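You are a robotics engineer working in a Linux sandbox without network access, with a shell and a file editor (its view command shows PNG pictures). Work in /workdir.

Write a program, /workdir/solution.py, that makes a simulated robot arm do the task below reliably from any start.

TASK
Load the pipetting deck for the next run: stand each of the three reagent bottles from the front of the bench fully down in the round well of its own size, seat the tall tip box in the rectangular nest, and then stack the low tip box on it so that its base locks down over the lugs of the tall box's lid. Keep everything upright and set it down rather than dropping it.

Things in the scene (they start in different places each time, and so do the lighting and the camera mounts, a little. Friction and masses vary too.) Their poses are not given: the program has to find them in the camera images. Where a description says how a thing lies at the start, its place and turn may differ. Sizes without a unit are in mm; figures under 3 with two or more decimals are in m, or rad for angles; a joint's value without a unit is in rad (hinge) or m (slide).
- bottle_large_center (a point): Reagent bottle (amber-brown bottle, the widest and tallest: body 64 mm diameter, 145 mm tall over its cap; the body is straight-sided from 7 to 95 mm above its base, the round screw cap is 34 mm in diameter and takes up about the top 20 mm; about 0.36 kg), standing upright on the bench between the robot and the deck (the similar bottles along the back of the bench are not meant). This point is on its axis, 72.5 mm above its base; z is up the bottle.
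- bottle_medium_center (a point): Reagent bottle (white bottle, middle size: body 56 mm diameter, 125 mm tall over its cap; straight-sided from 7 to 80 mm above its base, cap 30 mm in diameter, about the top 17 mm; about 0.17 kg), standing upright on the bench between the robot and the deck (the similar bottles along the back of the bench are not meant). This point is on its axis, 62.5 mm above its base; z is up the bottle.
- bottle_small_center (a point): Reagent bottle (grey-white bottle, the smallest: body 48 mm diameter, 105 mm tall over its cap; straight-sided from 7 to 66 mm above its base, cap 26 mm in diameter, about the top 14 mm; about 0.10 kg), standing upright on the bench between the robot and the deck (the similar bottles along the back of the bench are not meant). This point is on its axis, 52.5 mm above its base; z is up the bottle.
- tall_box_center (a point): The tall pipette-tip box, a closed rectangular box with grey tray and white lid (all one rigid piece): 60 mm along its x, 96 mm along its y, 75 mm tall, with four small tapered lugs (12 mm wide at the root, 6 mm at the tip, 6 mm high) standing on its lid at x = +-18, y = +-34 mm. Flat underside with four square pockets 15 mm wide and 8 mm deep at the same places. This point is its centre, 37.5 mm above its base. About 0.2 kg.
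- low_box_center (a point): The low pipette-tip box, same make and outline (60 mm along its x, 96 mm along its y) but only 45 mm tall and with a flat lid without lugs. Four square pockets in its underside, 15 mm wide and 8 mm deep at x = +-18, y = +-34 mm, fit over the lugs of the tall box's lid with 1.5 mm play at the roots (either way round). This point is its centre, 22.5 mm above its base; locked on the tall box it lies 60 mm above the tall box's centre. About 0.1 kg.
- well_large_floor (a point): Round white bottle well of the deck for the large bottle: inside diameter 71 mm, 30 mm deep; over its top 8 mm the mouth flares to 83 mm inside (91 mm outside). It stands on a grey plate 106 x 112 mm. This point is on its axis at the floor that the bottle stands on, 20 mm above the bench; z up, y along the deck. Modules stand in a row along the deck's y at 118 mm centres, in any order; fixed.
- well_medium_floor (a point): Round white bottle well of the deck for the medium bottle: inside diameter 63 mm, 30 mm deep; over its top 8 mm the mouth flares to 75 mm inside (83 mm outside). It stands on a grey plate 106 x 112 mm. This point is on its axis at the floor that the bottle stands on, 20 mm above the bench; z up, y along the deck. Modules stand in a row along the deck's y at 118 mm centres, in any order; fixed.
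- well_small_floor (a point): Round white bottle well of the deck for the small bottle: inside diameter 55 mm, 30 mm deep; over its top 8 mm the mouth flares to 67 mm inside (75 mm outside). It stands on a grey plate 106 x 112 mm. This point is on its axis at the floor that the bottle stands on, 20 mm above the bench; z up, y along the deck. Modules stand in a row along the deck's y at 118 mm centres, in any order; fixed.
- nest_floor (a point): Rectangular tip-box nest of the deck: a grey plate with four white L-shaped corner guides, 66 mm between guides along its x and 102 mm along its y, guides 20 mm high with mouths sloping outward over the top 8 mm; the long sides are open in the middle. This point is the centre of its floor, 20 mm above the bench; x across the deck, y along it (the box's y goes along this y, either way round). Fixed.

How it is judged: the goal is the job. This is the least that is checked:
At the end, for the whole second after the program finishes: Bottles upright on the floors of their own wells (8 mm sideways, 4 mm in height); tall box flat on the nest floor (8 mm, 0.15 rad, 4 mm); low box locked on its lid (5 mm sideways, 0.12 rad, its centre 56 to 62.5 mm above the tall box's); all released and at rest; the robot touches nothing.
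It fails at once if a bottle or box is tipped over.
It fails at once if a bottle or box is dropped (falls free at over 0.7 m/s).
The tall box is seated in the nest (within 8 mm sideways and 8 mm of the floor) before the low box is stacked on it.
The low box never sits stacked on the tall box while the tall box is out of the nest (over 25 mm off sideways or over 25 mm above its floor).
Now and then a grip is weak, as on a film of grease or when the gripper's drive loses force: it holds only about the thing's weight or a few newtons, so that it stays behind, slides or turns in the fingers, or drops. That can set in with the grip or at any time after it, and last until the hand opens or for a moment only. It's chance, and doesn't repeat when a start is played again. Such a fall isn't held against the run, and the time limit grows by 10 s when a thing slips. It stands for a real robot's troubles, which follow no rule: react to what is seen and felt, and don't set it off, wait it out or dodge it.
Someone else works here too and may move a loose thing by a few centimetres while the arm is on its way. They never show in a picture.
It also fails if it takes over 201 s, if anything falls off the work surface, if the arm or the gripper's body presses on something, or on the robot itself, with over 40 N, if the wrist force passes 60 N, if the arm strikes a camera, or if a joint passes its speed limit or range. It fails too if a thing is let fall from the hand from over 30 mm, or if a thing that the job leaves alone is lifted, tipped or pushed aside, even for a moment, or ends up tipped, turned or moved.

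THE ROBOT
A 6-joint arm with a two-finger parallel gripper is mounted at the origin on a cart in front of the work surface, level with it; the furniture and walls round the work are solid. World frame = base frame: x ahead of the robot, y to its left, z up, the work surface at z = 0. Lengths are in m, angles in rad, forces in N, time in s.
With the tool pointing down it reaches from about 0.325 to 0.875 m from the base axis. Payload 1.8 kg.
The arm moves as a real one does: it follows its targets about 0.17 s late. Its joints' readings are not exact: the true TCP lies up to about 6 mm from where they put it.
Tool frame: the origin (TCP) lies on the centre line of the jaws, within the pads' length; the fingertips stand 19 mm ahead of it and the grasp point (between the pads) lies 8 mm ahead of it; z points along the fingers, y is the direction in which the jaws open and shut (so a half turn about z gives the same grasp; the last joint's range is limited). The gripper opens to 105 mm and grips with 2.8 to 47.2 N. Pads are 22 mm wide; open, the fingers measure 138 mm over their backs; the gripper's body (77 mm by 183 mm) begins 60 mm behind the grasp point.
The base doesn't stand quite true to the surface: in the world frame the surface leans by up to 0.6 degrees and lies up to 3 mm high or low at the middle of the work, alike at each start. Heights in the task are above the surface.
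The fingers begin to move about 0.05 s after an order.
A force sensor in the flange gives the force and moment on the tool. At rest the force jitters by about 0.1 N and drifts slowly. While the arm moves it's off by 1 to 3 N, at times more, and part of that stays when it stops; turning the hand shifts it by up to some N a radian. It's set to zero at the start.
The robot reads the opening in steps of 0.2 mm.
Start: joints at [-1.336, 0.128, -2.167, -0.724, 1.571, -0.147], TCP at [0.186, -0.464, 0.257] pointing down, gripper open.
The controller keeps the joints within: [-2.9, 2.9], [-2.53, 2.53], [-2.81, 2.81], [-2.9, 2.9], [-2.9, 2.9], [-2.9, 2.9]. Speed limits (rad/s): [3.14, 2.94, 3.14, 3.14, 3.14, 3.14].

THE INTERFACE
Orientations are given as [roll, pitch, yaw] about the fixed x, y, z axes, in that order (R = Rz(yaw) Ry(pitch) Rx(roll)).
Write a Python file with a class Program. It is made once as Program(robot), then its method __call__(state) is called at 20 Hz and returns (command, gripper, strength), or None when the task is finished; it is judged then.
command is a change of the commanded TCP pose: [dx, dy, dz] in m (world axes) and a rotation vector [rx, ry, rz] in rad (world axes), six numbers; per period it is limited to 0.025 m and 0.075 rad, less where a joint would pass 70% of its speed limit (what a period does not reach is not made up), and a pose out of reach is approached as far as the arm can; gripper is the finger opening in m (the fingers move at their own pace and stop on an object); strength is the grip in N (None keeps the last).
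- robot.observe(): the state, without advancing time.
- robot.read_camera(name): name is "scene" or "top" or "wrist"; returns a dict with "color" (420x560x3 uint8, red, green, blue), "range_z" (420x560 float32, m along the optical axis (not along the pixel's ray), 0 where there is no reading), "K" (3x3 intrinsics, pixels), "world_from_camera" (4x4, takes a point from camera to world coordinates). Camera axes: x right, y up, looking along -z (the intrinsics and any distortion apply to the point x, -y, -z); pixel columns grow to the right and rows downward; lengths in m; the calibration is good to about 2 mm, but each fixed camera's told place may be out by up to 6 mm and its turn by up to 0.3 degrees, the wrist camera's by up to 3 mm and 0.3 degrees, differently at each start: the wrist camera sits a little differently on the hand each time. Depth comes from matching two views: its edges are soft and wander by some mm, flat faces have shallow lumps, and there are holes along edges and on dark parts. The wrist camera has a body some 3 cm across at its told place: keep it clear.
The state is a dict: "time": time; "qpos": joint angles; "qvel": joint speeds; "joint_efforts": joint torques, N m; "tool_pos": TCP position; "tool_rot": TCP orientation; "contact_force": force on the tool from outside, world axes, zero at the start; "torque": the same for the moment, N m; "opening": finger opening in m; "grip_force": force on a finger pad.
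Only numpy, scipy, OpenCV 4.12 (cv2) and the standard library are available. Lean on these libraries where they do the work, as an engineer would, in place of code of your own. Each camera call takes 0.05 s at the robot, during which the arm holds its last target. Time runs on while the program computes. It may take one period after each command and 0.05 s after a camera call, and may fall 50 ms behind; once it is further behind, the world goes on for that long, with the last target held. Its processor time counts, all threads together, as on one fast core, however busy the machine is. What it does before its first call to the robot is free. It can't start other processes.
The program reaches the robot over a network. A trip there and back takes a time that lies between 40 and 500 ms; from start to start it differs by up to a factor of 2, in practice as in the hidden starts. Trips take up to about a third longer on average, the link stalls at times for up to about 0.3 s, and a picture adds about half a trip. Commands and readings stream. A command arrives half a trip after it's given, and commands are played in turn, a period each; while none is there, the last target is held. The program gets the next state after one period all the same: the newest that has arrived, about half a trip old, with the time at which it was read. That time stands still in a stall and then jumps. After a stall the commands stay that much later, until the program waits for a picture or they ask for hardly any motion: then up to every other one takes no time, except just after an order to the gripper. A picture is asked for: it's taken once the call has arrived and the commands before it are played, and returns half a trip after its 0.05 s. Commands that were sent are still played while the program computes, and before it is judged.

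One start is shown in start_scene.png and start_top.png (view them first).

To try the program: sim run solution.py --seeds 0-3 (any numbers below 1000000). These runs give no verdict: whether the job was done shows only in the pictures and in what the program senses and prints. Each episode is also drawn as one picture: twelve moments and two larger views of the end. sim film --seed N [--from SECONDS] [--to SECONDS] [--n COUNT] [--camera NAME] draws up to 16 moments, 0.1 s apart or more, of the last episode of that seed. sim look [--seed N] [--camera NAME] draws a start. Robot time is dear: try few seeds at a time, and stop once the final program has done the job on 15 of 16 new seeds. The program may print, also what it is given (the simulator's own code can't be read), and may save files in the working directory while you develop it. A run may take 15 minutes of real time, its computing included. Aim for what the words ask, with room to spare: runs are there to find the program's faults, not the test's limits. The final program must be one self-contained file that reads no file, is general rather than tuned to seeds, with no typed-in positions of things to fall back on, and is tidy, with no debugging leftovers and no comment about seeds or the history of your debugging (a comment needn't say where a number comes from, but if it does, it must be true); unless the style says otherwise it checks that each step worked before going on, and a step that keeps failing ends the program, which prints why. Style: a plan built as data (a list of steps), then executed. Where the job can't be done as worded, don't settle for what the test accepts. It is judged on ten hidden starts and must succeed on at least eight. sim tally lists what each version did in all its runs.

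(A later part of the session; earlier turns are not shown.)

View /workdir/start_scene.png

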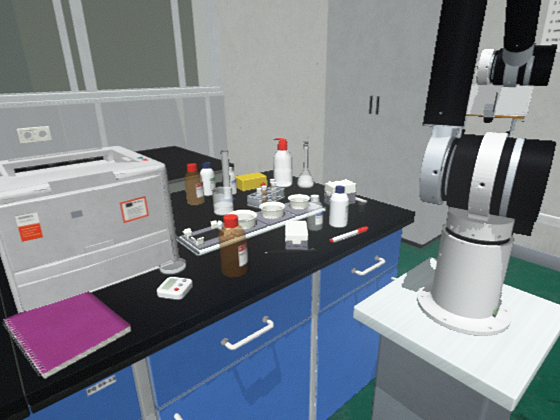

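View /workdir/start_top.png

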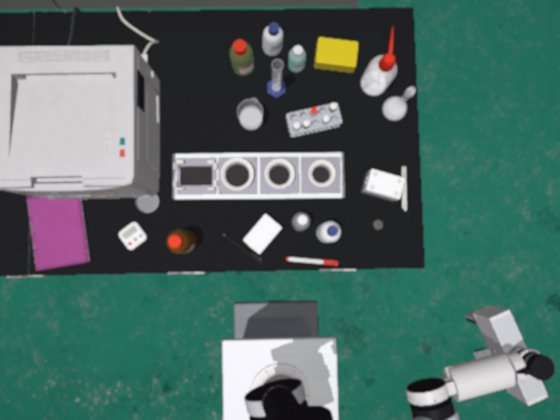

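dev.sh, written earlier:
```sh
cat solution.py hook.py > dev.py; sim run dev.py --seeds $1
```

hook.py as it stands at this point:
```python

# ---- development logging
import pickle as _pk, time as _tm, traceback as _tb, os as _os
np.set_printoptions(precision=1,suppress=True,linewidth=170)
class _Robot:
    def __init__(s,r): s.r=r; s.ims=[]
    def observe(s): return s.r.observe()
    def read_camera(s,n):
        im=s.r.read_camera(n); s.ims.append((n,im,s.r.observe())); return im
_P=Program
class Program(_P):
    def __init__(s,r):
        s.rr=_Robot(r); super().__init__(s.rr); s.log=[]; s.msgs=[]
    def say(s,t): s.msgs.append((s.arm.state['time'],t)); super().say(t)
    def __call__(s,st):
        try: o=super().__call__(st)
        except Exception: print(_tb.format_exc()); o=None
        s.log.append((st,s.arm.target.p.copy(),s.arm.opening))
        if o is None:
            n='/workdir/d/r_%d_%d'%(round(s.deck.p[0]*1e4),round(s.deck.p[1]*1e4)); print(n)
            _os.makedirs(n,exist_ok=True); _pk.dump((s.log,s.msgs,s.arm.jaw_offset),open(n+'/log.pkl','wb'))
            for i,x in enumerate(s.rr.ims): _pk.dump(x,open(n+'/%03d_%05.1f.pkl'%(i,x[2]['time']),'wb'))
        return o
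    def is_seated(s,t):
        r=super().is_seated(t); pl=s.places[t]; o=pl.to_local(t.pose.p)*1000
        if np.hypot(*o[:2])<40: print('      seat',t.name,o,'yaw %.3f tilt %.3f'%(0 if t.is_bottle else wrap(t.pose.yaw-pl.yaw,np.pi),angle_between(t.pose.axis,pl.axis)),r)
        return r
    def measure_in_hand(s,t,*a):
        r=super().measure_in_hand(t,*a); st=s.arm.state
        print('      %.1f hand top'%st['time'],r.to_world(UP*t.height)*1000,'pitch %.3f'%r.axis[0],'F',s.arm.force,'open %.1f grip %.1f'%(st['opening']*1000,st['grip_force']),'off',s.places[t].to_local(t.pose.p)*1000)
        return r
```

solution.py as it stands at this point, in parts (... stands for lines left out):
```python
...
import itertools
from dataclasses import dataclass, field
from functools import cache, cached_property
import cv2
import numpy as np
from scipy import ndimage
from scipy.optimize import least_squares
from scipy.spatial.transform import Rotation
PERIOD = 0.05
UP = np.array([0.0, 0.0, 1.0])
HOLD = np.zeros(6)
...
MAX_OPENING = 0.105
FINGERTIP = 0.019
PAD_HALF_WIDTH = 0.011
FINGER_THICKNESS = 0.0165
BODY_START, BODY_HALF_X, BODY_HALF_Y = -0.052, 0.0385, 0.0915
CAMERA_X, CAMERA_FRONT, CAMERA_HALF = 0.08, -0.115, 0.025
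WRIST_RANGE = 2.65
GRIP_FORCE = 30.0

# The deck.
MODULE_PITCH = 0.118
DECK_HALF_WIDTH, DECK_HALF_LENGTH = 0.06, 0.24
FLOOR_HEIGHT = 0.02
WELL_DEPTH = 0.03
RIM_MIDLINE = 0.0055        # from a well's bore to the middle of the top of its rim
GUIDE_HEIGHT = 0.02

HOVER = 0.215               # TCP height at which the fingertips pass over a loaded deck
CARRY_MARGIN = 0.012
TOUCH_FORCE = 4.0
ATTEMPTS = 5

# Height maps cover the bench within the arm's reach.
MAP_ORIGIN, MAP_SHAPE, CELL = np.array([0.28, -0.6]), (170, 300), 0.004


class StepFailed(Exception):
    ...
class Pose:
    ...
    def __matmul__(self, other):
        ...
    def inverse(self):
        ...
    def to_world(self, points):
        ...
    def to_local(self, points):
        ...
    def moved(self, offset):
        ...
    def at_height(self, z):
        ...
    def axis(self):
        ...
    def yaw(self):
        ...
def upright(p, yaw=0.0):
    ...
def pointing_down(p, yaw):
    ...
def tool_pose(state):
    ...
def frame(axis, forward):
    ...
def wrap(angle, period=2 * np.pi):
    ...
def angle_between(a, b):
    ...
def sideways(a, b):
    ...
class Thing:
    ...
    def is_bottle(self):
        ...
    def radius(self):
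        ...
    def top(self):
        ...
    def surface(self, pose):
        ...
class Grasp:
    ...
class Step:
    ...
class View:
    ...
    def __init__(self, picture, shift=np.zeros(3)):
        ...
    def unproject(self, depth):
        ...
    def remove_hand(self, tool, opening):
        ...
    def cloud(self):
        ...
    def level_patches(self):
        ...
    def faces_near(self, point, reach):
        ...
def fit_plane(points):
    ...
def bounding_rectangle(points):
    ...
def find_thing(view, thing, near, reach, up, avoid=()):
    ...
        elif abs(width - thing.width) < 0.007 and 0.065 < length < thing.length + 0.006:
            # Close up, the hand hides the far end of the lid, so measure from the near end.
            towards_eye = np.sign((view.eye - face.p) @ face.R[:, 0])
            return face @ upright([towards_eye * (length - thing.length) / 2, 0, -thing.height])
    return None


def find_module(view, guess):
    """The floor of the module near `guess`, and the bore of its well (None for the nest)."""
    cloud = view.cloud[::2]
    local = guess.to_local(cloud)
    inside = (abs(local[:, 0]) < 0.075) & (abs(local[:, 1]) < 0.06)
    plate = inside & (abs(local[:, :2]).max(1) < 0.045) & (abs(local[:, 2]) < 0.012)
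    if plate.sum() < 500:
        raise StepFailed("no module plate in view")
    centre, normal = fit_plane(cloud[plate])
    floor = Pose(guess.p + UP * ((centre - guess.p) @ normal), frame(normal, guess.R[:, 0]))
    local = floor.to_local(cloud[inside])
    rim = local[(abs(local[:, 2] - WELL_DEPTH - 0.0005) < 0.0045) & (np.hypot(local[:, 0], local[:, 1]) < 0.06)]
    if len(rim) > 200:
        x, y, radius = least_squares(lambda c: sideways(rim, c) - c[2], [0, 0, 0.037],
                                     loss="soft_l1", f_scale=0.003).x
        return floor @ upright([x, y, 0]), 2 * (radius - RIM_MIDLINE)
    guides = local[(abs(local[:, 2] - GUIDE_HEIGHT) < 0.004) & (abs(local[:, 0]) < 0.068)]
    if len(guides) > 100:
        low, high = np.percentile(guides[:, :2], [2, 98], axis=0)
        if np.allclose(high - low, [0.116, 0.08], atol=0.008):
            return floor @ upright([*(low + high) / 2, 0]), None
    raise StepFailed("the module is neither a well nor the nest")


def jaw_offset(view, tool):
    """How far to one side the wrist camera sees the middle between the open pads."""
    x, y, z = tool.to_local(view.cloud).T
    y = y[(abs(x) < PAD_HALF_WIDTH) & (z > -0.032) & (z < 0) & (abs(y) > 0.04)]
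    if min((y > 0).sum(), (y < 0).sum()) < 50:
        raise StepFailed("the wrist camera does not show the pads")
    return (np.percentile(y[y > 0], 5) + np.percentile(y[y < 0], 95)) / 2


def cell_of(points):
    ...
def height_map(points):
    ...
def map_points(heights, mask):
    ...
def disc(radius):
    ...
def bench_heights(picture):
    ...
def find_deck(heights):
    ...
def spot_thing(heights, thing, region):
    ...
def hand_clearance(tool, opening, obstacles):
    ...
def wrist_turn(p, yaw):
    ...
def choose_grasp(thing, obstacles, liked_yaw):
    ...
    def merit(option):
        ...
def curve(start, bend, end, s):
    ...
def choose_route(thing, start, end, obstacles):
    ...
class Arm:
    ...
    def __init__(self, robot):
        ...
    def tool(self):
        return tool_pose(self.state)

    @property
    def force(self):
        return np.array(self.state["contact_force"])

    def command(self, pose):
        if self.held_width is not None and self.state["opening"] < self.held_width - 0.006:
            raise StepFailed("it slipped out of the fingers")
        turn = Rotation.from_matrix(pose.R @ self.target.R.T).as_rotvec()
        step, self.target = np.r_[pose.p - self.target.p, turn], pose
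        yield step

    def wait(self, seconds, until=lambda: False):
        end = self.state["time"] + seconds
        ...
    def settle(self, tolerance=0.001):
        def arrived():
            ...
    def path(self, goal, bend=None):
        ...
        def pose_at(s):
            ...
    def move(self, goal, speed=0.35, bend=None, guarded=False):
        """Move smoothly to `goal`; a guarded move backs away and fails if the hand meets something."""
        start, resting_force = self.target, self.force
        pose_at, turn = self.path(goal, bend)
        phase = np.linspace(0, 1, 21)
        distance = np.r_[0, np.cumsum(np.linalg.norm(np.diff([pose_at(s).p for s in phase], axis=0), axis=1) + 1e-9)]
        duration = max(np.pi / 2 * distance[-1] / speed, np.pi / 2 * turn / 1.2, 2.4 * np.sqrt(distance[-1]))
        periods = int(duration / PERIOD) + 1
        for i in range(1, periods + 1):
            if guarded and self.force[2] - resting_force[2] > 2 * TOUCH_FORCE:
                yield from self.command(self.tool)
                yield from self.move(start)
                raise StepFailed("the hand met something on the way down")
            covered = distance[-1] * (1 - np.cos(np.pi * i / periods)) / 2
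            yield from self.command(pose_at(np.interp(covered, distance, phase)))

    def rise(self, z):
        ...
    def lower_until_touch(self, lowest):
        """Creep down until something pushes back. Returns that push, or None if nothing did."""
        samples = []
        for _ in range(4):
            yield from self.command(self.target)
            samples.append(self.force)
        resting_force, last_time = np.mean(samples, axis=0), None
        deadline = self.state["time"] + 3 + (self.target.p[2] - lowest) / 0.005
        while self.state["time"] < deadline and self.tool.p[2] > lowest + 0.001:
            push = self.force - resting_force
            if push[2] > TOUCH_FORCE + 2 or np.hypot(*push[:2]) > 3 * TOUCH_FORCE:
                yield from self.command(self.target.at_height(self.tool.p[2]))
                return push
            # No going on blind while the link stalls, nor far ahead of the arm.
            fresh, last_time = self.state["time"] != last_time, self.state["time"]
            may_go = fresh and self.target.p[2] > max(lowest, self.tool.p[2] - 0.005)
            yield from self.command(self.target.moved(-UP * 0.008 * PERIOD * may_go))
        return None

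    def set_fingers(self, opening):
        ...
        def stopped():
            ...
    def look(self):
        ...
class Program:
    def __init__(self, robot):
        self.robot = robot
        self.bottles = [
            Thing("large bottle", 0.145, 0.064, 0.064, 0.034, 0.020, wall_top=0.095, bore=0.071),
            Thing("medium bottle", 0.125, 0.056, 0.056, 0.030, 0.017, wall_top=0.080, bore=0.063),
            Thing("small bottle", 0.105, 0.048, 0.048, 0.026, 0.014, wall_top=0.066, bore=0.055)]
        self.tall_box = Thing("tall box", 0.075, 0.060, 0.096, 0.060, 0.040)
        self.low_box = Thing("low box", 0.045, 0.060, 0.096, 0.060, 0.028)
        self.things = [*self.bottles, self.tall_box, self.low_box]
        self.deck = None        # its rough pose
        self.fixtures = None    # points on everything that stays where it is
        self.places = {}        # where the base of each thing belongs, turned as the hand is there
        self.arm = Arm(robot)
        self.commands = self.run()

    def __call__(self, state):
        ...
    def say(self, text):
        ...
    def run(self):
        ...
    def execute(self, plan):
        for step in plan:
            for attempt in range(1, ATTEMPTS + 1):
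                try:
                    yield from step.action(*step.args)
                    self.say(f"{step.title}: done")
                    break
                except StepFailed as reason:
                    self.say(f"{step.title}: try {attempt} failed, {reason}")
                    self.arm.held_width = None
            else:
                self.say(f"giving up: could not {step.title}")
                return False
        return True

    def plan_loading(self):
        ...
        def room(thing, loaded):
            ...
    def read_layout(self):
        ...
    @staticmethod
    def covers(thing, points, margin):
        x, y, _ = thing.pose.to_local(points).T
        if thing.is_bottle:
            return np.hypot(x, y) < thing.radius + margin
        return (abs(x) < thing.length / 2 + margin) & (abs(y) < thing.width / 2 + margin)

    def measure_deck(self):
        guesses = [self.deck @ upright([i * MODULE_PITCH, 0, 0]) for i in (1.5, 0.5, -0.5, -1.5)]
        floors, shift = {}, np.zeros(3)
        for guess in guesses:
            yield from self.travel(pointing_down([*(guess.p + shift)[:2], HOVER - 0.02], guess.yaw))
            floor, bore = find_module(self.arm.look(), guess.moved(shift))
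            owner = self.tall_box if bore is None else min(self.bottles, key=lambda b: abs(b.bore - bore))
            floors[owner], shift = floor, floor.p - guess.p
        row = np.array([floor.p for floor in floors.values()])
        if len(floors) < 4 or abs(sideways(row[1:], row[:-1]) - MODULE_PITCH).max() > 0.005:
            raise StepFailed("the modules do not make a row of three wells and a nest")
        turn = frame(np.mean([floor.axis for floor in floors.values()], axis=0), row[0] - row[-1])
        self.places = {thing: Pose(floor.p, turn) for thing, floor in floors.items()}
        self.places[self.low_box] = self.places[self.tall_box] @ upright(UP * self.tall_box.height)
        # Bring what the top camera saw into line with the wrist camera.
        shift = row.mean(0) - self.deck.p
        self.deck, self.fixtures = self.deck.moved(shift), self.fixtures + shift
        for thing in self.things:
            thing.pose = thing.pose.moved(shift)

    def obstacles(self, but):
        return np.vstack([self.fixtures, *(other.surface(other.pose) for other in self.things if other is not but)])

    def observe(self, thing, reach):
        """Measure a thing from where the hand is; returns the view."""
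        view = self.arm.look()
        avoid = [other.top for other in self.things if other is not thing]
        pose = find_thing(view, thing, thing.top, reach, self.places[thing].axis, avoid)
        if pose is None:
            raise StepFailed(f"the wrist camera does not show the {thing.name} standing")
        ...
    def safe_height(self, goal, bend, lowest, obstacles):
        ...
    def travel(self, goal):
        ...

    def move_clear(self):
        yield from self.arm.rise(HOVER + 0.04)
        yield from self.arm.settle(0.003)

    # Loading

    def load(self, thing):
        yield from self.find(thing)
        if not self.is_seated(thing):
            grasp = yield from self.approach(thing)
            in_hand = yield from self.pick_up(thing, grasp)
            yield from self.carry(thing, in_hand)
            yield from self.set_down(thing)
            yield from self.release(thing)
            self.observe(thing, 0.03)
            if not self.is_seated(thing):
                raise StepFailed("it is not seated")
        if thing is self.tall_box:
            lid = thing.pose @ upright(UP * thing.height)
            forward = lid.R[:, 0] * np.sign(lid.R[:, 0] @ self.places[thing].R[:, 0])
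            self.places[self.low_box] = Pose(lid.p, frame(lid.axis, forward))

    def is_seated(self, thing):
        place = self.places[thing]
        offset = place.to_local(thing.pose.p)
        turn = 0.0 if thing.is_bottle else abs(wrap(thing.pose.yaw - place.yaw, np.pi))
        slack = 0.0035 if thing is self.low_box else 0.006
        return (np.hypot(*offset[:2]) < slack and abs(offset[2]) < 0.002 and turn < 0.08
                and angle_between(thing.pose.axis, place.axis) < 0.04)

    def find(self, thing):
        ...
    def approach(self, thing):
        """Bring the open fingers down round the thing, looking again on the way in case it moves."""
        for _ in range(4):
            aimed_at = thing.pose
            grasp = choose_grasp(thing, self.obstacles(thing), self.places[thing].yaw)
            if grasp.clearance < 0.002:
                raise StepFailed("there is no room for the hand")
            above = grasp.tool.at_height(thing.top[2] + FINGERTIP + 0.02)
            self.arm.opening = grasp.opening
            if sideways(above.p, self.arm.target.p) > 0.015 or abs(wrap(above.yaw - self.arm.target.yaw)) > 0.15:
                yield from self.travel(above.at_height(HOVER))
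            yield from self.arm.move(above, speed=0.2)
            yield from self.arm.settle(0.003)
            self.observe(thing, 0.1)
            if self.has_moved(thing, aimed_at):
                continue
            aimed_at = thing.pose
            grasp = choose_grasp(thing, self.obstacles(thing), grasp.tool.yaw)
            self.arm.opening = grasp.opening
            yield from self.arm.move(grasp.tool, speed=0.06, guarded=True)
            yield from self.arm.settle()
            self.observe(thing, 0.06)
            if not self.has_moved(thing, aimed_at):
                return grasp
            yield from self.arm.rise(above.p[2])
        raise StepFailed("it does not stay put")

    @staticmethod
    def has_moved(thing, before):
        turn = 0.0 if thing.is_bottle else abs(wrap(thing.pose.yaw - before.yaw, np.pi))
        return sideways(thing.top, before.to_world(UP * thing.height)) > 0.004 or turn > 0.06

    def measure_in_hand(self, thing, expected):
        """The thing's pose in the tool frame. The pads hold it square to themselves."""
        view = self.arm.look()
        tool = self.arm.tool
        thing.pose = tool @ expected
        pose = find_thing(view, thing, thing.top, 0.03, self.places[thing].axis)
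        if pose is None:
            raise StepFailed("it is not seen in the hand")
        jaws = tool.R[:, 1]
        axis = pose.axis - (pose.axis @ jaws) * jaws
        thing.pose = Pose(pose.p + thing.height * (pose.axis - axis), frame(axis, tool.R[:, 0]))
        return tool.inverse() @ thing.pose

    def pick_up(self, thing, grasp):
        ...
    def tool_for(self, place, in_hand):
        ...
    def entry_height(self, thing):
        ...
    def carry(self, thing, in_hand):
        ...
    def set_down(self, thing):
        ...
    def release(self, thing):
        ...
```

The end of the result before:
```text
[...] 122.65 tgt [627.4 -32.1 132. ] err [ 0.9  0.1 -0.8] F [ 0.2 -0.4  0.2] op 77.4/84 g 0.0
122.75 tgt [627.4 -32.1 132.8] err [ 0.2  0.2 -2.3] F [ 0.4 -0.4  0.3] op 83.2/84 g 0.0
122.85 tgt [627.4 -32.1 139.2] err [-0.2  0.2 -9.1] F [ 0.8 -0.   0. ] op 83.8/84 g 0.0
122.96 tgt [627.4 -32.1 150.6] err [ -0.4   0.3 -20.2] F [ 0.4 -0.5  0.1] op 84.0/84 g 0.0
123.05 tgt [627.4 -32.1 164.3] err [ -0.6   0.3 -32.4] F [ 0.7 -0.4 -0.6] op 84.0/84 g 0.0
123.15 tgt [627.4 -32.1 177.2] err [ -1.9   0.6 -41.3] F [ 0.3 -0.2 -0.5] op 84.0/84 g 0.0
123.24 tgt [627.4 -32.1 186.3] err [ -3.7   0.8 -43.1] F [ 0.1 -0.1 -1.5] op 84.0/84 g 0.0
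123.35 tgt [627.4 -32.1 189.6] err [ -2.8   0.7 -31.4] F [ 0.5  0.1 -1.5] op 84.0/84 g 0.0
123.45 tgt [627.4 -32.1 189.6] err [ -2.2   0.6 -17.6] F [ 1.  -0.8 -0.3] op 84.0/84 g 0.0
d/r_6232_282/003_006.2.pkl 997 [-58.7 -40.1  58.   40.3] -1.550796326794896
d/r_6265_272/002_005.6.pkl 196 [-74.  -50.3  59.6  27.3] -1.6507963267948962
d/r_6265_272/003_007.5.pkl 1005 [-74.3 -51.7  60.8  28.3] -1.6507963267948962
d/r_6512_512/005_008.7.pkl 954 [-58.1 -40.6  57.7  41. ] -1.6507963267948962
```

```bash
cd /workdir; python3 - <<'E'
s=open('solution.py').read()
def rep(a,b):
    global s
    assert s.count(a)==1,(s.count(a),a); s=s.replace(a,b)
def between(a,b,new):
    global s
    i=s.index(a); j=s.index(b,i) if b else len(s); s=s[:i]+new+s[j:]
between('def find_module','def jaw_offset','''def level_with_plate(view, guess):
    """`guess` brought onto the plate of the module near it, and the points round it in that frame."""
    cloud = view.cloud[sideways(view.cloud, guess.p) < 0.1][::2]
    plate = (abs(guess.to_local(cloud)) < [0.045, 0.045, 0.012]).all(1)
    if plate.sum() < 500:
        raise StepFailed("no module plate in view")
    centre, normal = fit_plane(cloud[plate])
    floor = Pose(guess.p + UP * ((centre - guess.p) @ normal), frame(normal, guess.R[:, 0]))
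    return floor, floor.to_local(cloud)


def find_well(view, guess):
    """The floor and the bore of the well near `guess`, or None if no whole rim is there."""
    floor, points = level_with_plate(view, guess)
    tops = points[abs(points[:, 2] - WELL_DEPTH - 0.0005) < 0.0045]
    circle = np.array([0, 0, 0.037])
    for reach in (0.06, 0.052):
        rim = tops[sideways(tops, circle) < reach]
        if len(rim) < 200:
            return None
        circle = least_squares(lambda c: sideways(rim, c) - c[2], circle, loss="soft_l1", f_scale=0.003).x
    around = np.histogram(np.arctan2(*(rim[:, :2] - circle[:2]).T), 12, (-np.pi, np.pi))[0]
    if around.min() == 0 or sideways(circle, np.zeros(2)) > 0.04:
        return None
    return floor @ upright([*circle[:2], 0]), 2 * (circle[2] - RIM_MIDLINE)


def find_nest(view, guess):
    """The floor of the nest, from the tops of its four guides."""
    floor, points = level_with_plate(view, guess)
    guides = points[(abs(points - UP * GUIDE_HEIGHT) < [0.066, 0.05, 0.004]).all(1), :2]
    if len(guides) > 100:
        low, high = np.percentile(guides, [2, 98], axis=0)
        if np.allclose(high - low, GUIDES_SPAN, atol=0.007):
            return floor @ upright([*(low + high) / 2, 0])
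    raise StepFailed("the nest's guides are not seen")


''')
rep("GUIDE_HEIGHT = 0.02\n","GUIDE_HEIGHT = 0.02\nGUIDES_SPAN = (0.116, 0.08)\nLUG_HEIGHT = 0.006\n")
between('    def measure_deck','        self.places[self.low_box] = self.places','''    def measure_deck(self):
        """Look down into each module; the wells give the line of the row, and so the nest's place."""
        wells, others, shift = {}, {}, np.zeros(3)
        for slot in MODULE_PITCH * np.array([1.5, 0.5, -0.5, -1.5]):
            guess = (self.deck @ upright([slot, 0, 0])).moved(shift)
            yield from self.travel(pointing_down([*guess.p[:2], HOVER - 0.02], guess.yaw))
            view = self.arm.look()
            well = find_well(view, guess)
            if well is None:
                others[slot] = view
            else:
                floor, bore = well
                wells[min(self.bottles, key=lambda bottle: abs(bottle.bore - bore))] = slot, floor
                shift = shift + floor.p - guess.p
        if len(wells) != 3 or len(others) != 1:
            raise StepFailed("the deck does not show three wells of different sizes")
        slots, floors = zip(*wells.values())
        along, middle = np.polyfit(slots, [floor.p for floor in floors], 1)
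        if abs(np.linalg.norm(along) - 1) > 0.03:
            raise StepFailed("the wells are not spaced as they should be")
        turn = frame(np.mean([floor.axis for floor in floors], axis=0), along)
        self.places = {bottle: Pose(floor.p, turn) for bottle, (_, floor) in wells.items()}
        slot, view = others.popitem()
        self.places[self.tall_box] = Pose(find_nest(view, Pose(middle + slot * along, turn)).p, turn)
''')
rep("shift = row.mean(0) - self.deck.p","shift = middle - self.deck.p")
rep("TOUCH_FORCE = 4.0","TOUCH_FORCE, BUMP_FORCE = 3.5, 10.0")
rep("> 2 * TOUCH_FORCE","> BUMP_FORCE")
rep('''            if push[2] > TOUCH_FORCE + 2 or np.hypot(*push[:2]) > 3 * TOUCH_FORCE:
                yield from self.command(self.target.at_height(self.tool.p[2]))
''','''            if push[2] > TOUCH_FORCE or np.hypot(*push[:2]) > BUMP_FORCE:
                yield from self.command(self.target.at_height(self.tool.p[2] + 0.0005))
''')
rep('''    def command(self, pose):
        if self.held_width is not None and self.state["opening"] < self.held_width - 0.006:
            raise StepFailed("it slipped out of the fingers")
''','''    @property
    def holding(self):
        return self.held_width is not None and self.state["opening"] > self.held_width - 0.006

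    def command(self, pose):
        if self.held_width is not None and not self.holding:
            self.held_width = None
            raise StepFailed("it slipped out of the fingers")
''')
rep('''                    self.arm.held_width = None
            else:''','''            else:''')
rep('''    def load(self, thing):
        yield from self.find(thing)
        if not self.is_seated(thing):
            grasp = yield from self.approach(thing)
            in_hand = yield from self.pick_up(thing, grasp)
            yield from self.carry(thing, in_hand)
            yield from self.set_down(thing)
            yield from self.release(thing)
''','''    def load(self, thing):
        yield from self.find(thing)
        if not self.is_seated(thing):
            yield from self.approach(thing)
            yield from self.transfer(thing)
''')
rep('''            if not self.has_moved(thing, aimed_at):
                return grasp
''','''            if not self.has_moved(thing, aimed_at):
                return
''')
rep("abs(offset[2]) < 0.002 and","abs(offset[2]) < slack / 2 and")
rep("slack = 0.0035 if","slack = 0.004 if")
between('    def measure_in_hand',None,'''    def transfer(self, thing):
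        """Grip the thing and seat it. If that goes wrong while it is held, put it back where it stood."""
        origin, opening = thing.pose, self.arm.opening
        yield from self.arm.set_fingers(0.0)
        if abs(self.arm.state["opening"] - thing.grip_width) > 0.005:
            yield from self.arm.set_fingers(opening)
            raise StepFailed("the fingers did not close on it")
        self.arm.held_width = self.arm.state["opening"]
        self.in_hand = self.arm.tool.inverse() @ Pose(origin.p, frame(origin.axis, self.arm.tool.R[:, 0]))
        origin = self.arm.tool @ self.in_hand
        place, entry = self.places[thing], self.entry_height(thing)
        try:
            yield from self.lift(thing)
            yield from self.carry(thing, place, entry)
            yield from self.set_down(thing, place)
        except StepFailed:
            thing.pose = self.arm.tool @ self.in_hand
            if self.arm.holding:
                yield from self.put_back(thing, origin)
            raise
        yield from self.release(thing)

    def entry_height(self, thing):
        """How far above its place the thing's base first comes level with what guides it in."""
        return WELL_DEPTH if thing.is_bottle else GUIDE_HEIGHT if thing is self.tall_box else LUG_HEIGHT

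    def measure_in_hand(self, thing):
        """Measure the thing's pose in the tool frame. The pads hold it square to themselves."""
        view = self.arm.look()
        tool = self.arm.tool
        expected = tool @ self.in_hand
        pose = find_thing(view, thing, expected.to_world(UP * thing.height), 0.03, self.places[thing].axis)
        if pose is None:
            raise StepFailed("it is not seen in the hand")
        jaws = tool.R[:, 1]
        axis = pose.axis - (pose.axis @ jaws) * jaws
        thing.pose = Pose(pose.p + thing.height * (pose.axis - axis), frame(axis, tool.R[:, 0]))
        self.in_hand = tool.inverse() @ thing.pose

    def lift(self, thing):
        """Lift the thing just clear and check that it has come along."""
        gripped = self.in_hand
        yield from self.arm.move(self.arm.target.moved(UP * 0.008), speed=0.04)
        yield from self.arm.settle(0.003)
        self.measure_in_hand(thing)
        if abs(self.in_hand.p[2] - gripped.p[2]) > 0.003:
            raise StepFailed("it slides in the fingers")
        if self.arm.state["grip_force"] < GRIP_FORCE / 2:
            raise StepFailed("the grip is weak")

    def tool_for(self, place):
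        """The tool pose that puts the held thing at `place`, leaning only to right a clear tilt."""
        turn = pointing_down(UP, place.yaw).R
        if angle_between(turn @ self.in_hand.axis, place.axis) > 0.03:
            return place @ self.in_hand.inverse()
        return Pose(place.p - turn @ self.in_hand.p, turn)

    def carry(self, thing, place, entry):
        """Take the held thing, as low as the things on the way allow, to just above `place`."""
        obstacles = self.obstacles(thing)
        bend, level = choose_route(thing, thing.pose.p, place.p + UP * entry, obstacles)
        goal = self.tool_for(place)
        z = self.safe_height(goal, bend, level + goal.p[2] - place.p[2], obstacles)
        yield from self.arm.rise(z)
        yield from self.arm.move(goal.at_height(z), speed=0.25, bend=np.array([*bend[:2], z]))
        yield from self.arm.move(goal.moved(UP * (entry + CARRY_MARGIN)), speed=0.15)
        yield from self.arm.settle(0.002)

    def set_down(self, thing, place):
        """Lower the thing until it stands in its place, easing it off whatever it catches on."""
        nudge = np.zeros(3)
        self.measure_in_hand(thing)
        for attempt in range(4):
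            seat = self.tool_for(place.moved(nudge))
            yield from self.arm.move(seat.at_height(self.arm.target.p[2]), speed=0.03)
            yield from self.arm.settle(0.0015)
            if attempt == 0:
                yield from self.arm.move(seat.moved(UP * 0.007), speed=0.03, guarded=True)
                yield from self.arm.settle(0.0025)
            push = yield from self.arm.lower_until_touch(seat.p[2] - 0.004)
            self.measure_in_hand(thing)
            gap = place.to_local(thing.pose.p)[2]
            if gap < 0.0025:
                return
            self.say(f"the {thing.name} stopped {gap * 1000:.1f} mm short")
            if push is not None and np.hypot(*push[:2]) > 1:
                nudge += 0.0015 * np.array([*push[:2], 0]) / np.hypot(*push[:2])
            yield from self.arm.move(self.arm.target.moved(UP * 0.006), speed=0.03)
        raise StepFailed("it does not go down into its place")

    def put_back(self, thing, origin):
        if sideways(thing.pose.p, origin.p) > 0.02:
            yield from self.carry(thing, origin, 0.01)
        if thing.pose.p[2] > origin.p[2] + 0.002:
            yield from self.arm.lower_until_touch(self.tool_for(origin).p[2] - 0.002)
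        thing.pose = origin
        yield from self.release(thing)

    def release(self, thing):
        yield from self.arm.set_fingers(thing.grip_width + 0.024)
        yield from self.arm.move(self.arm.target.at_height(thing.top[2] + FINGERTIP + 0.03), speed=0.15)
        yield from self.arm.settle(0.004)
''')
rep("        self.arm = Arm(robot)\n","        self.in_hand = None     # the held thing's pose in the tool frame\n        self.arm = Arm(robot)\n")
open('solution.py','w').write(s)
h=open('hook.py').read()
h=h.replace("r=super().measure_in_hand(t,*a);","super().measure_in_hand(t,*a); r=s.in_hand;")
open('hook.py','w').write(h)
E
rm -r d/r_6232_282 d/r_6512_512; sh dev.sh 5-8
```

```text
seed 5: ran (92.47 s, 2.88 s of it while the program computed)
  peaks (forces smoothed over 0.04 s; joint_speed as a share of its limit): {'wrist_N': 10.5, 'joint_speed': 0.32}
  printed:
       0.0 s  read the layout: done
       8.5 s  measure the deck: done
          15.8 hand top [0.1 0.1 0.3] pitch 0.012 F [ 1.5  0.2 -3.8] open 32.2 grip 29.9 off [ -36.4 -128.4  -14.5]
          18.2 hand top [-0.3  0.1 -0.7] pitch 0.011 F [ 1.1  0.1 -3.4] open 32.2 grip 29.9 off [ 0.4 -0.  44.1]
          22.2 hand top [-0.4  0.  -0.6] pitch 0.011 F [-1.1 -0.2  7.5] open 32.2 grip 29.9 off [ 0.6  2.  -0.7]
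          seat large bottle [ 0.9  1.  -0.6] yaw 0.000 tilt 0.000 True
      23.8 s  load the large bottle: done
          30.4 hand top [-0.8  0.1  3.3] pitch 0.011 F [ 1.3  0.4 -2.2] open 27.7 grip 30.0 off [ -15.  -142.4  -14.3]
          32.9 hand top [-0.5 -0.1  3. ] pitch 0.012 F [ 1.  -0.3 -1.9] open 27.7 grip 30.0 off [ 0.7  0.1 43.4]
          37.0 hand top [-1.  -0.1  3.2] pitch 0.013 F [-1.2 -0.7  8.8] open 27.7 grip 30.0 off [ 0.7  1.8 -0.5]
          seat medium bottle [ 0.7  1.  -0.4] yaw 0.000 tilt 0.000 True
      38.6 s  load the medium bottle: done
          47.1 hand top [-0.5 -0.1  5.4] pitch 0.012 F [ 1.1  0.  -1.1] open 23.9 grip 30.0 off [-365.2 -245.   -14.3]
          51.3 hand top [-0.8 -0.   5.4] pitch 0.012 F [ 1.2 -0.2 -0.7] open 23.9 grip 30.0 off [ 0.3 -0.3 43.2]
          55.3 hand top [-0.6 -0.   5.4] pitch 0.013 F [-1.6  0.5  9.4] open 23.9 grip 30.1 off [ 1.2  2.  -0.5]
          seat small bottle [ 1.   1.2 -0.5] yaw 0.000 tilt 0.000 True
      56.9 s  load the small bottle: done
          65.0 hand top [  0.7  -0.  -19.8] pitch 0.012 F [ 1.2  0.2 -1.2] open 59.9 grip 30.0 off [ 379.8 -159.7  -11.1]
          69.3 hand top [  0.8   0.1 -19.2] pitch 0.012 F [ 1.   0.3 -1.8] open 59.9 grip 30.0 off [ 0.1 -1.  31.7]
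          72.6 hand top [  0.7   0.1 -19.8] pitch 0.010 F [-1.2 -0.  10. ] open 59.9 grip 30.0 off [ 0.8  1.1 -0.1]
          seat tall box [-0.1  0.9 -0.2] yaw 0.001 tilt 0.002 True
      74.4 s  load the tall box: done
          82.0 hand top [ 0.3  0.1 -7.9] pitch 0.014 F [-0.3 -0.1 -1.6] open 59.9 grip 30.0 off [ 209.5 -184.4  -86. ]
          85.5 hand top [ 0.4 -0.  -8. ] pitch 0.015 F [ 1.  -0.1 -0.8] open 59.9 grip 30.0 off [ 0.4  0.1 19.2]
          88.4 hand top [ 0.4  0.2 -7.8] pitch 0.012 F [-1.7 -0.6 10. ] open 59.9 grip 30.0 off [0.7 1.3 0.4]
          seat low box [0.1 1.2 0.2] yaw 0.000 tilt 0.000 True
      90.0 s  load the low box: done
      91.0 s  move clear: done
      91.0 s  the deck is loaded
    /workdir/d/r_6355_-176
seed 6: ran (98.37 s, 3.96 s of it while the program computed)
  peaks (forces smoothed over 0.04 s; joint_speed as a share of its limit): {'wrist_N': 12.14, 'joint_speed': 0.29}
  printed:
       0.0 s  read the layout: done
       8.5 s  measure the deck: done
          16.4 hand top [-0.1  0.  -0.3] pitch 0.015 F [ 1.4 -1.1 -3.7] open 32.0 grip 29.9 off [-128.1 -169.7  -13.3]
          19.2 hand top [-0.3  0.  -0.4] pitch 0.015 F [ 1.4 -0.5 -4.3] open 32.0 grip 29.9 off [-0.2  0.2 43.7]
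          23.4 hand top [ 0.2  0.  -0.6] pitch 0.018 F [-2.2  0.1  9.4] open 32.0 grip 30.4 off [ 1.8  2.2 -0.4]
          seat large bottle [ 1.6  0.7 -0.5] yaw 0.000 tilt 0.000 True
      25.1 s  load the large bottle: done
          32.7 hand top [-0.5  0.1  3. ] pitch 0.014 F [ 1.5 -0.9 -2.1] open 27.5 grip 29.9 off [ 199.  -179.4  -10.8]
          35.9 hand top [ 0.1 -0.1  2.3] pitch 0.015 F [ 1.1 -1.1 -2. ] open 27.5 grip 29.9 off [ 0.3  0.1 44.1]
          40.0 hand top [-0.1  0.1  2.5] pitch 0.016 F [-0.9 -2.   9.8] open 27.5 grip 30.3 off [-0.   1.8 -0.3]
          seat medium bottle [-0.1  0.8 -0.3] yaw 0.000 tilt 0.000 True
      41.7 s  load the medium bottle: done
          50.1 hand top [-0.2  0.   5.2] pitch 0.016 F [ 2.2 -1.5 -1.1] open 23.1 grip 29.9 off [-315.7 -141.8  -15.7]
          54.5 hand top [-0.5 -0.1  5.2] pitch 0.015 F [ 1.5 -0.8 -0.4] open 23.1 grip 29.9 off [-0.1  0.2 42.5]
          58.5 hand top [-0.2  0.1  5.3] pitch 0.016 F [-2.1 -0.3 10.6] open 23.1 grip 30.4 off [ 1.1  1.6 -0.4]
          seat small bottle [ 0.8  0.4 -0.4] yaw 0.000 tilt 0.000 True
      60.0 s  load the small bottle: done
          69.0 hand top [  0.9   0.1 -20.6] pitch 0.009 F [-3.4  0.2 -1.9] open 59.9 grip 30.0 off [-451.9 -166.9  -14.4]
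          74.1 hand top [  0.5   0.1 -20.4] pitch 0.010 F [ 1.2 -0.2 -1.5] open 59.9 grip 30.0 off [-0.5 -0.5 32.1]
          77.5 hand top [  0.8   0.2 -20.6] pitch 0.014 F [-1.7  0.8 11.5] open 59.9 grip 30.0 off [0.7 1.3 0.3]
          seat tall box [ 0.3  1.7 -0. ] yaw 0.001 tilt 0.004 True
      79.3 s  load the tall box: done
          87.8 hand top [ 0.3  0.  -7.9] pitch 0.006 F [ 1.8 -6.4 -0.7] open 59.9 grip 29.9 off [ 107.3 -193.1  -85.6]
          91.2 hand top [ 0.4 -0.  -8. ] pitch 0.006 F [ 1.4 -1.  -0.7] open 59.9 grip 29.9 off [ 0.6  0.1 19.4]
          94.2 hand top [ 0.6 -0.  -7.9] pitch 0.017 F [-1.2  0.   9.6] open 59.9 grip 29.9 off [1.  1.5 0.3]
          seat low box [0.8 1.6 0.2] yaw 0.000 tilt 0.001 True
      95.8 s  load the low box: done
      97.0 s  move clear: done
      97.0 s  the deck is loaded
    /workdir/d/r_6144_-828
seed 7: ran (96.87 s, 3.26 s of it while the program computed)
  peaks (forces smoothed over 0.04 s; joint_speed as a share of its limit): {'wrist_N': 13.48, 'joint_speed': 0.53}
  printed:
       0.0 s  read the layout: done
       8.5 s  measure the deck: done
          16.8 hand top [-0.1  0.1 -0.5] pitch 0.016 F [ 0.2 -0.9 -4.4] open 32.0 grip 29.8 off [-524.1 -232.5  -18. ]
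          21.5 hand top [-0.5 -0.  -0.5] pitch 0.016 F [ 0.1 -1.1 -3.8] open 32.0 grip 29.8 off [-0.3 -0.  43.2]
          25.4 hand top [ 0.  -0.1 -0.7] pitch 0.018 F [-2.3 -0.   7.7] open 32.0 grip 29.8 off [ 1.8  1.9 -0.4]
          seat large bottle [ 1.3  0.6 -0.4] yaw 0.000 tilt 0.000 True
      27.0 s  load the large bottle: done
          34.7 hand top [-0.3 -0.1  2.3] pitch 0.014 F [ 0.1 -1.4 -1.4] open 27.5 grip 29.9 off [ 196.6 -140.1  -11.8]
          37.5 hand top [-0.3 -0.1  2.5] pitch 0.016 F [ 0.3 -1.4 -1.4] open 27.5 grip 29.9 off [ 0.2 -0.1 43.3]
          41.6 hand top [-0.7 -0.1  2.3] pitch 0.016 F [-2.3 -1.7  9.4] open 27.7 grip 30.4 off [ 0.4  1.9 -0.2]
          seat medium bottle [ 0.7  0.7 -0.2] yaw 0.000 tilt 0.000 True
      43.3 s  load the medium bottle: done
          51.8 hand top [-0.2 -0.1  5.7] pitch 0.016 F [ 0.4 -1.2 -0.9] open 23.7 grip 29.9 off [ -27.8 -255.3  -13.5]
          54.9 hand top [-0.5  0.2  5.6] pitch 0.016 F [-0.1 -1.2 -1.6] open 23.7 grip 29.9 off [-0.2 -0.4 43.6]
          59.0 hand top [-0.1 -0.1  5.3] pitch 0.015 F [-3.2 -1.3 10.2] open 23.7 grip 30.6 off [ 1.   2.1 -0.4]
          seat small bottle [ 0.2  0.9 -0.4] yaw 0.000 tilt 0.000 True
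      60.6 s  load the small bottle: done
          69.4 hand top [  0.4   0.  -20.6] pitch 0.007 F [-0.5 -4.  -2.2] open 59.9 grip 30.0 off [ -56.6 -158.2  -11.8]
          72.1 hand top [  0.7   0.1 -20.6] pitch 0.008 F [-0.1 -1.4 -2.1] open 59.9 grip 30.0 off [ 0.1 -0.2 32.9]
          75.7 hand top [  0.6   0.1 -20.6] pitch 0.015 F [-3.8  0.  13.5] open 59.9 grip 30.0 off [0.4 1.4 0. ]
          seat tall box [-0.5  1.1 -0. ] yaw 0.002 tilt 0.004 True
      77.6 s  load the tall box: done
          85.8 hand top [ 0.1 -0.1 -7.9] pitch 0.014 F [-1.5  0.9 -1.3] open 59.9 grip 30.0 off [ 239.9 -187.2  -85. ]
          89.6 hand top [ 0.1  0.  -8.1] pitch 0.014 F [ 0.3 -1.2 -1. ] open 59.9 grip 30.0 off [ 0.4 -0.2 19.3]
          92.6 hand top [ 0.3  0.1 -7.9] pitch 0.016 F [-3.3 -0.6 12.5] open 59.9 grip 29.9 off [1.  1.5 0.7]
          seat low box [0.4 1.4 0.2] yaw 0.003 tilt 0.002 True
      94.3 s  load the low box: done
      95.4 s  move clear: done
      95.4 s  the deck is loaded
    /workdir/d/r_6288_-463
seed 8: ran (97.73 s, 2.98 s of it while the program computed)
  peaks (forces smoothed over 0.04 s; joint_speed as a share of its limit): {'wrist_N': 11.83, 'joint_speed': 0.27}; upsets: ['bottle_large was moved 16 mm at 12.4 s']
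  printed:
       0.0 s  read the layout: done
       8.6 s  measure the deck: done
          19.8 hand top [ 0.1  0.1 -0.9] pitch 0.010 F [-1.4  1.7 -3.3] open 31.8 grip 29.9 off [ 351.3 -114.6  -12. ]
          23.3 hand top [-0.3 -0.1 -0.8] pitch 0.013 F [-1.8  1.3 -2.8] open 31.8 grip 29.9 off [-0.2  0.  43.2]
          27.3 hand top [-0.3 -0.  -1. ] pitch 0.014 F [-4.9  1.7  9.9] open 31.8 grip 29.9 off [1.4 2.2 0.3]
          seat large bottle [1.5 0.9 0. ] yaw 0.000 tilt 0.000 True
      29.0 s  load the large bottle: done
          36.5 hand top [ 0.2 -0.   2.5] pitch 0.013 F [-1.5  1.6 -2.2] open 27.9 grip 29.9 off [-332.7 -198.3  -13.5]
          40.2 hand top [-0.   0.1  2.4] pitch 0.013 F [-0.7  1.3 -1.7] open 27.9 grip 29.9 off [-0.1 -0.2 43.3]
          44.1 hand top [-0.  -0.1  2.3] pitch 0.016 F [-3.3  2.1  9.8] open 27.9 grip 30.2 off [2.  1.8 0.4]
          seat medium bottle [2.2 0.5 0.2] yaw 0.000 tilt 0.000 True
      45.7 s  load the medium bottle: done
          52.6 hand top [-0.  -0.   5.9] pitch 0.011 F [-1.2  1.4 -1.1] open 23.7 grip 29.9 off [ 308.9 -193.2  -11.4]
          56.6 hand top [-0.1 -0.1  5.9] pitch 0.013 F [-1.2  1.2 -1.3] open 23.7 grip 29.9 off [ 0.1 -0.2 43.3]
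          60.4 hand top [ 0.1 -0.1  6. ] pitch 0.012 F [-4.   1.3  9.2] open 23.7 grip 30.2 off [0.5 1.6 0.3]
          seat small bottle [ 0.5 -0.   0.1] yaw 0.000 tilt 0.000 True
      61.9 s  load the small bottle: done
          70.2 hand top [  0.3  -0.1 -20.9] pitch 0.007 F [-1.9  3.1 -2.2] open 59.9 grip 30.0 off [-328.  -190.2  -12.7]
          74.3 hand top [  0.6  -0.1 -20.6] pitch 0.008 F [-1.1  1.2 -2. ] open 59.9 grip 30.0 off [ 0.7  0.6 32.7]
          78.2 hand top [  0.6  -0.3 -20.8] pitch 0.013 F [-4.   1.7 11.3] open 59.9 grip 30.0 off [-0.1  1.4  0.8]
          seat tall box [-0.4  0.8  0.4] yaw 0.007 tilt 0.002 True
      80.1 s  load the tall box: done
          87.8 hand top [ 0.4 -0.2 -8.1] pitch 0.015 F [ 0.3 -0.  -1.3] open 59.9 grip 30.0 off [ -18.  -137.8  -86.6]
          90.6 hand top [ 0.   0.1 -8.1] pitch 0.015 F [-1.1  1.2 -1.3] open 59.9 grip 30.0 off [ 0.2 -0.4 19. ]
          93.5 hand top [-0.   0.1 -8. ] pitch 0.014 F [-4.   1.8 10. ] open 59.9 grip 30.0 off [0.7 1.2 0.6]
          seat low box [0.4 1.1 0.2] yaw -0.003 tilt 0.000 True
      95.2 s  load the low box: done
      96.3 s  move clear: done
      96.3 s  the deck is loaded
    /workdir/d/r_6155_-99
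seed 5 drawn, picture: /workdir/pics/film_11_5.png
seed 6 drawn, picture: /workdir/pics/film_11_6.png
seed 7 drawn, picture: /workdir/pics/film_11_7.png
seed 8 drawn, picture: /workdir/pics/film_11_8.png
4 run
```

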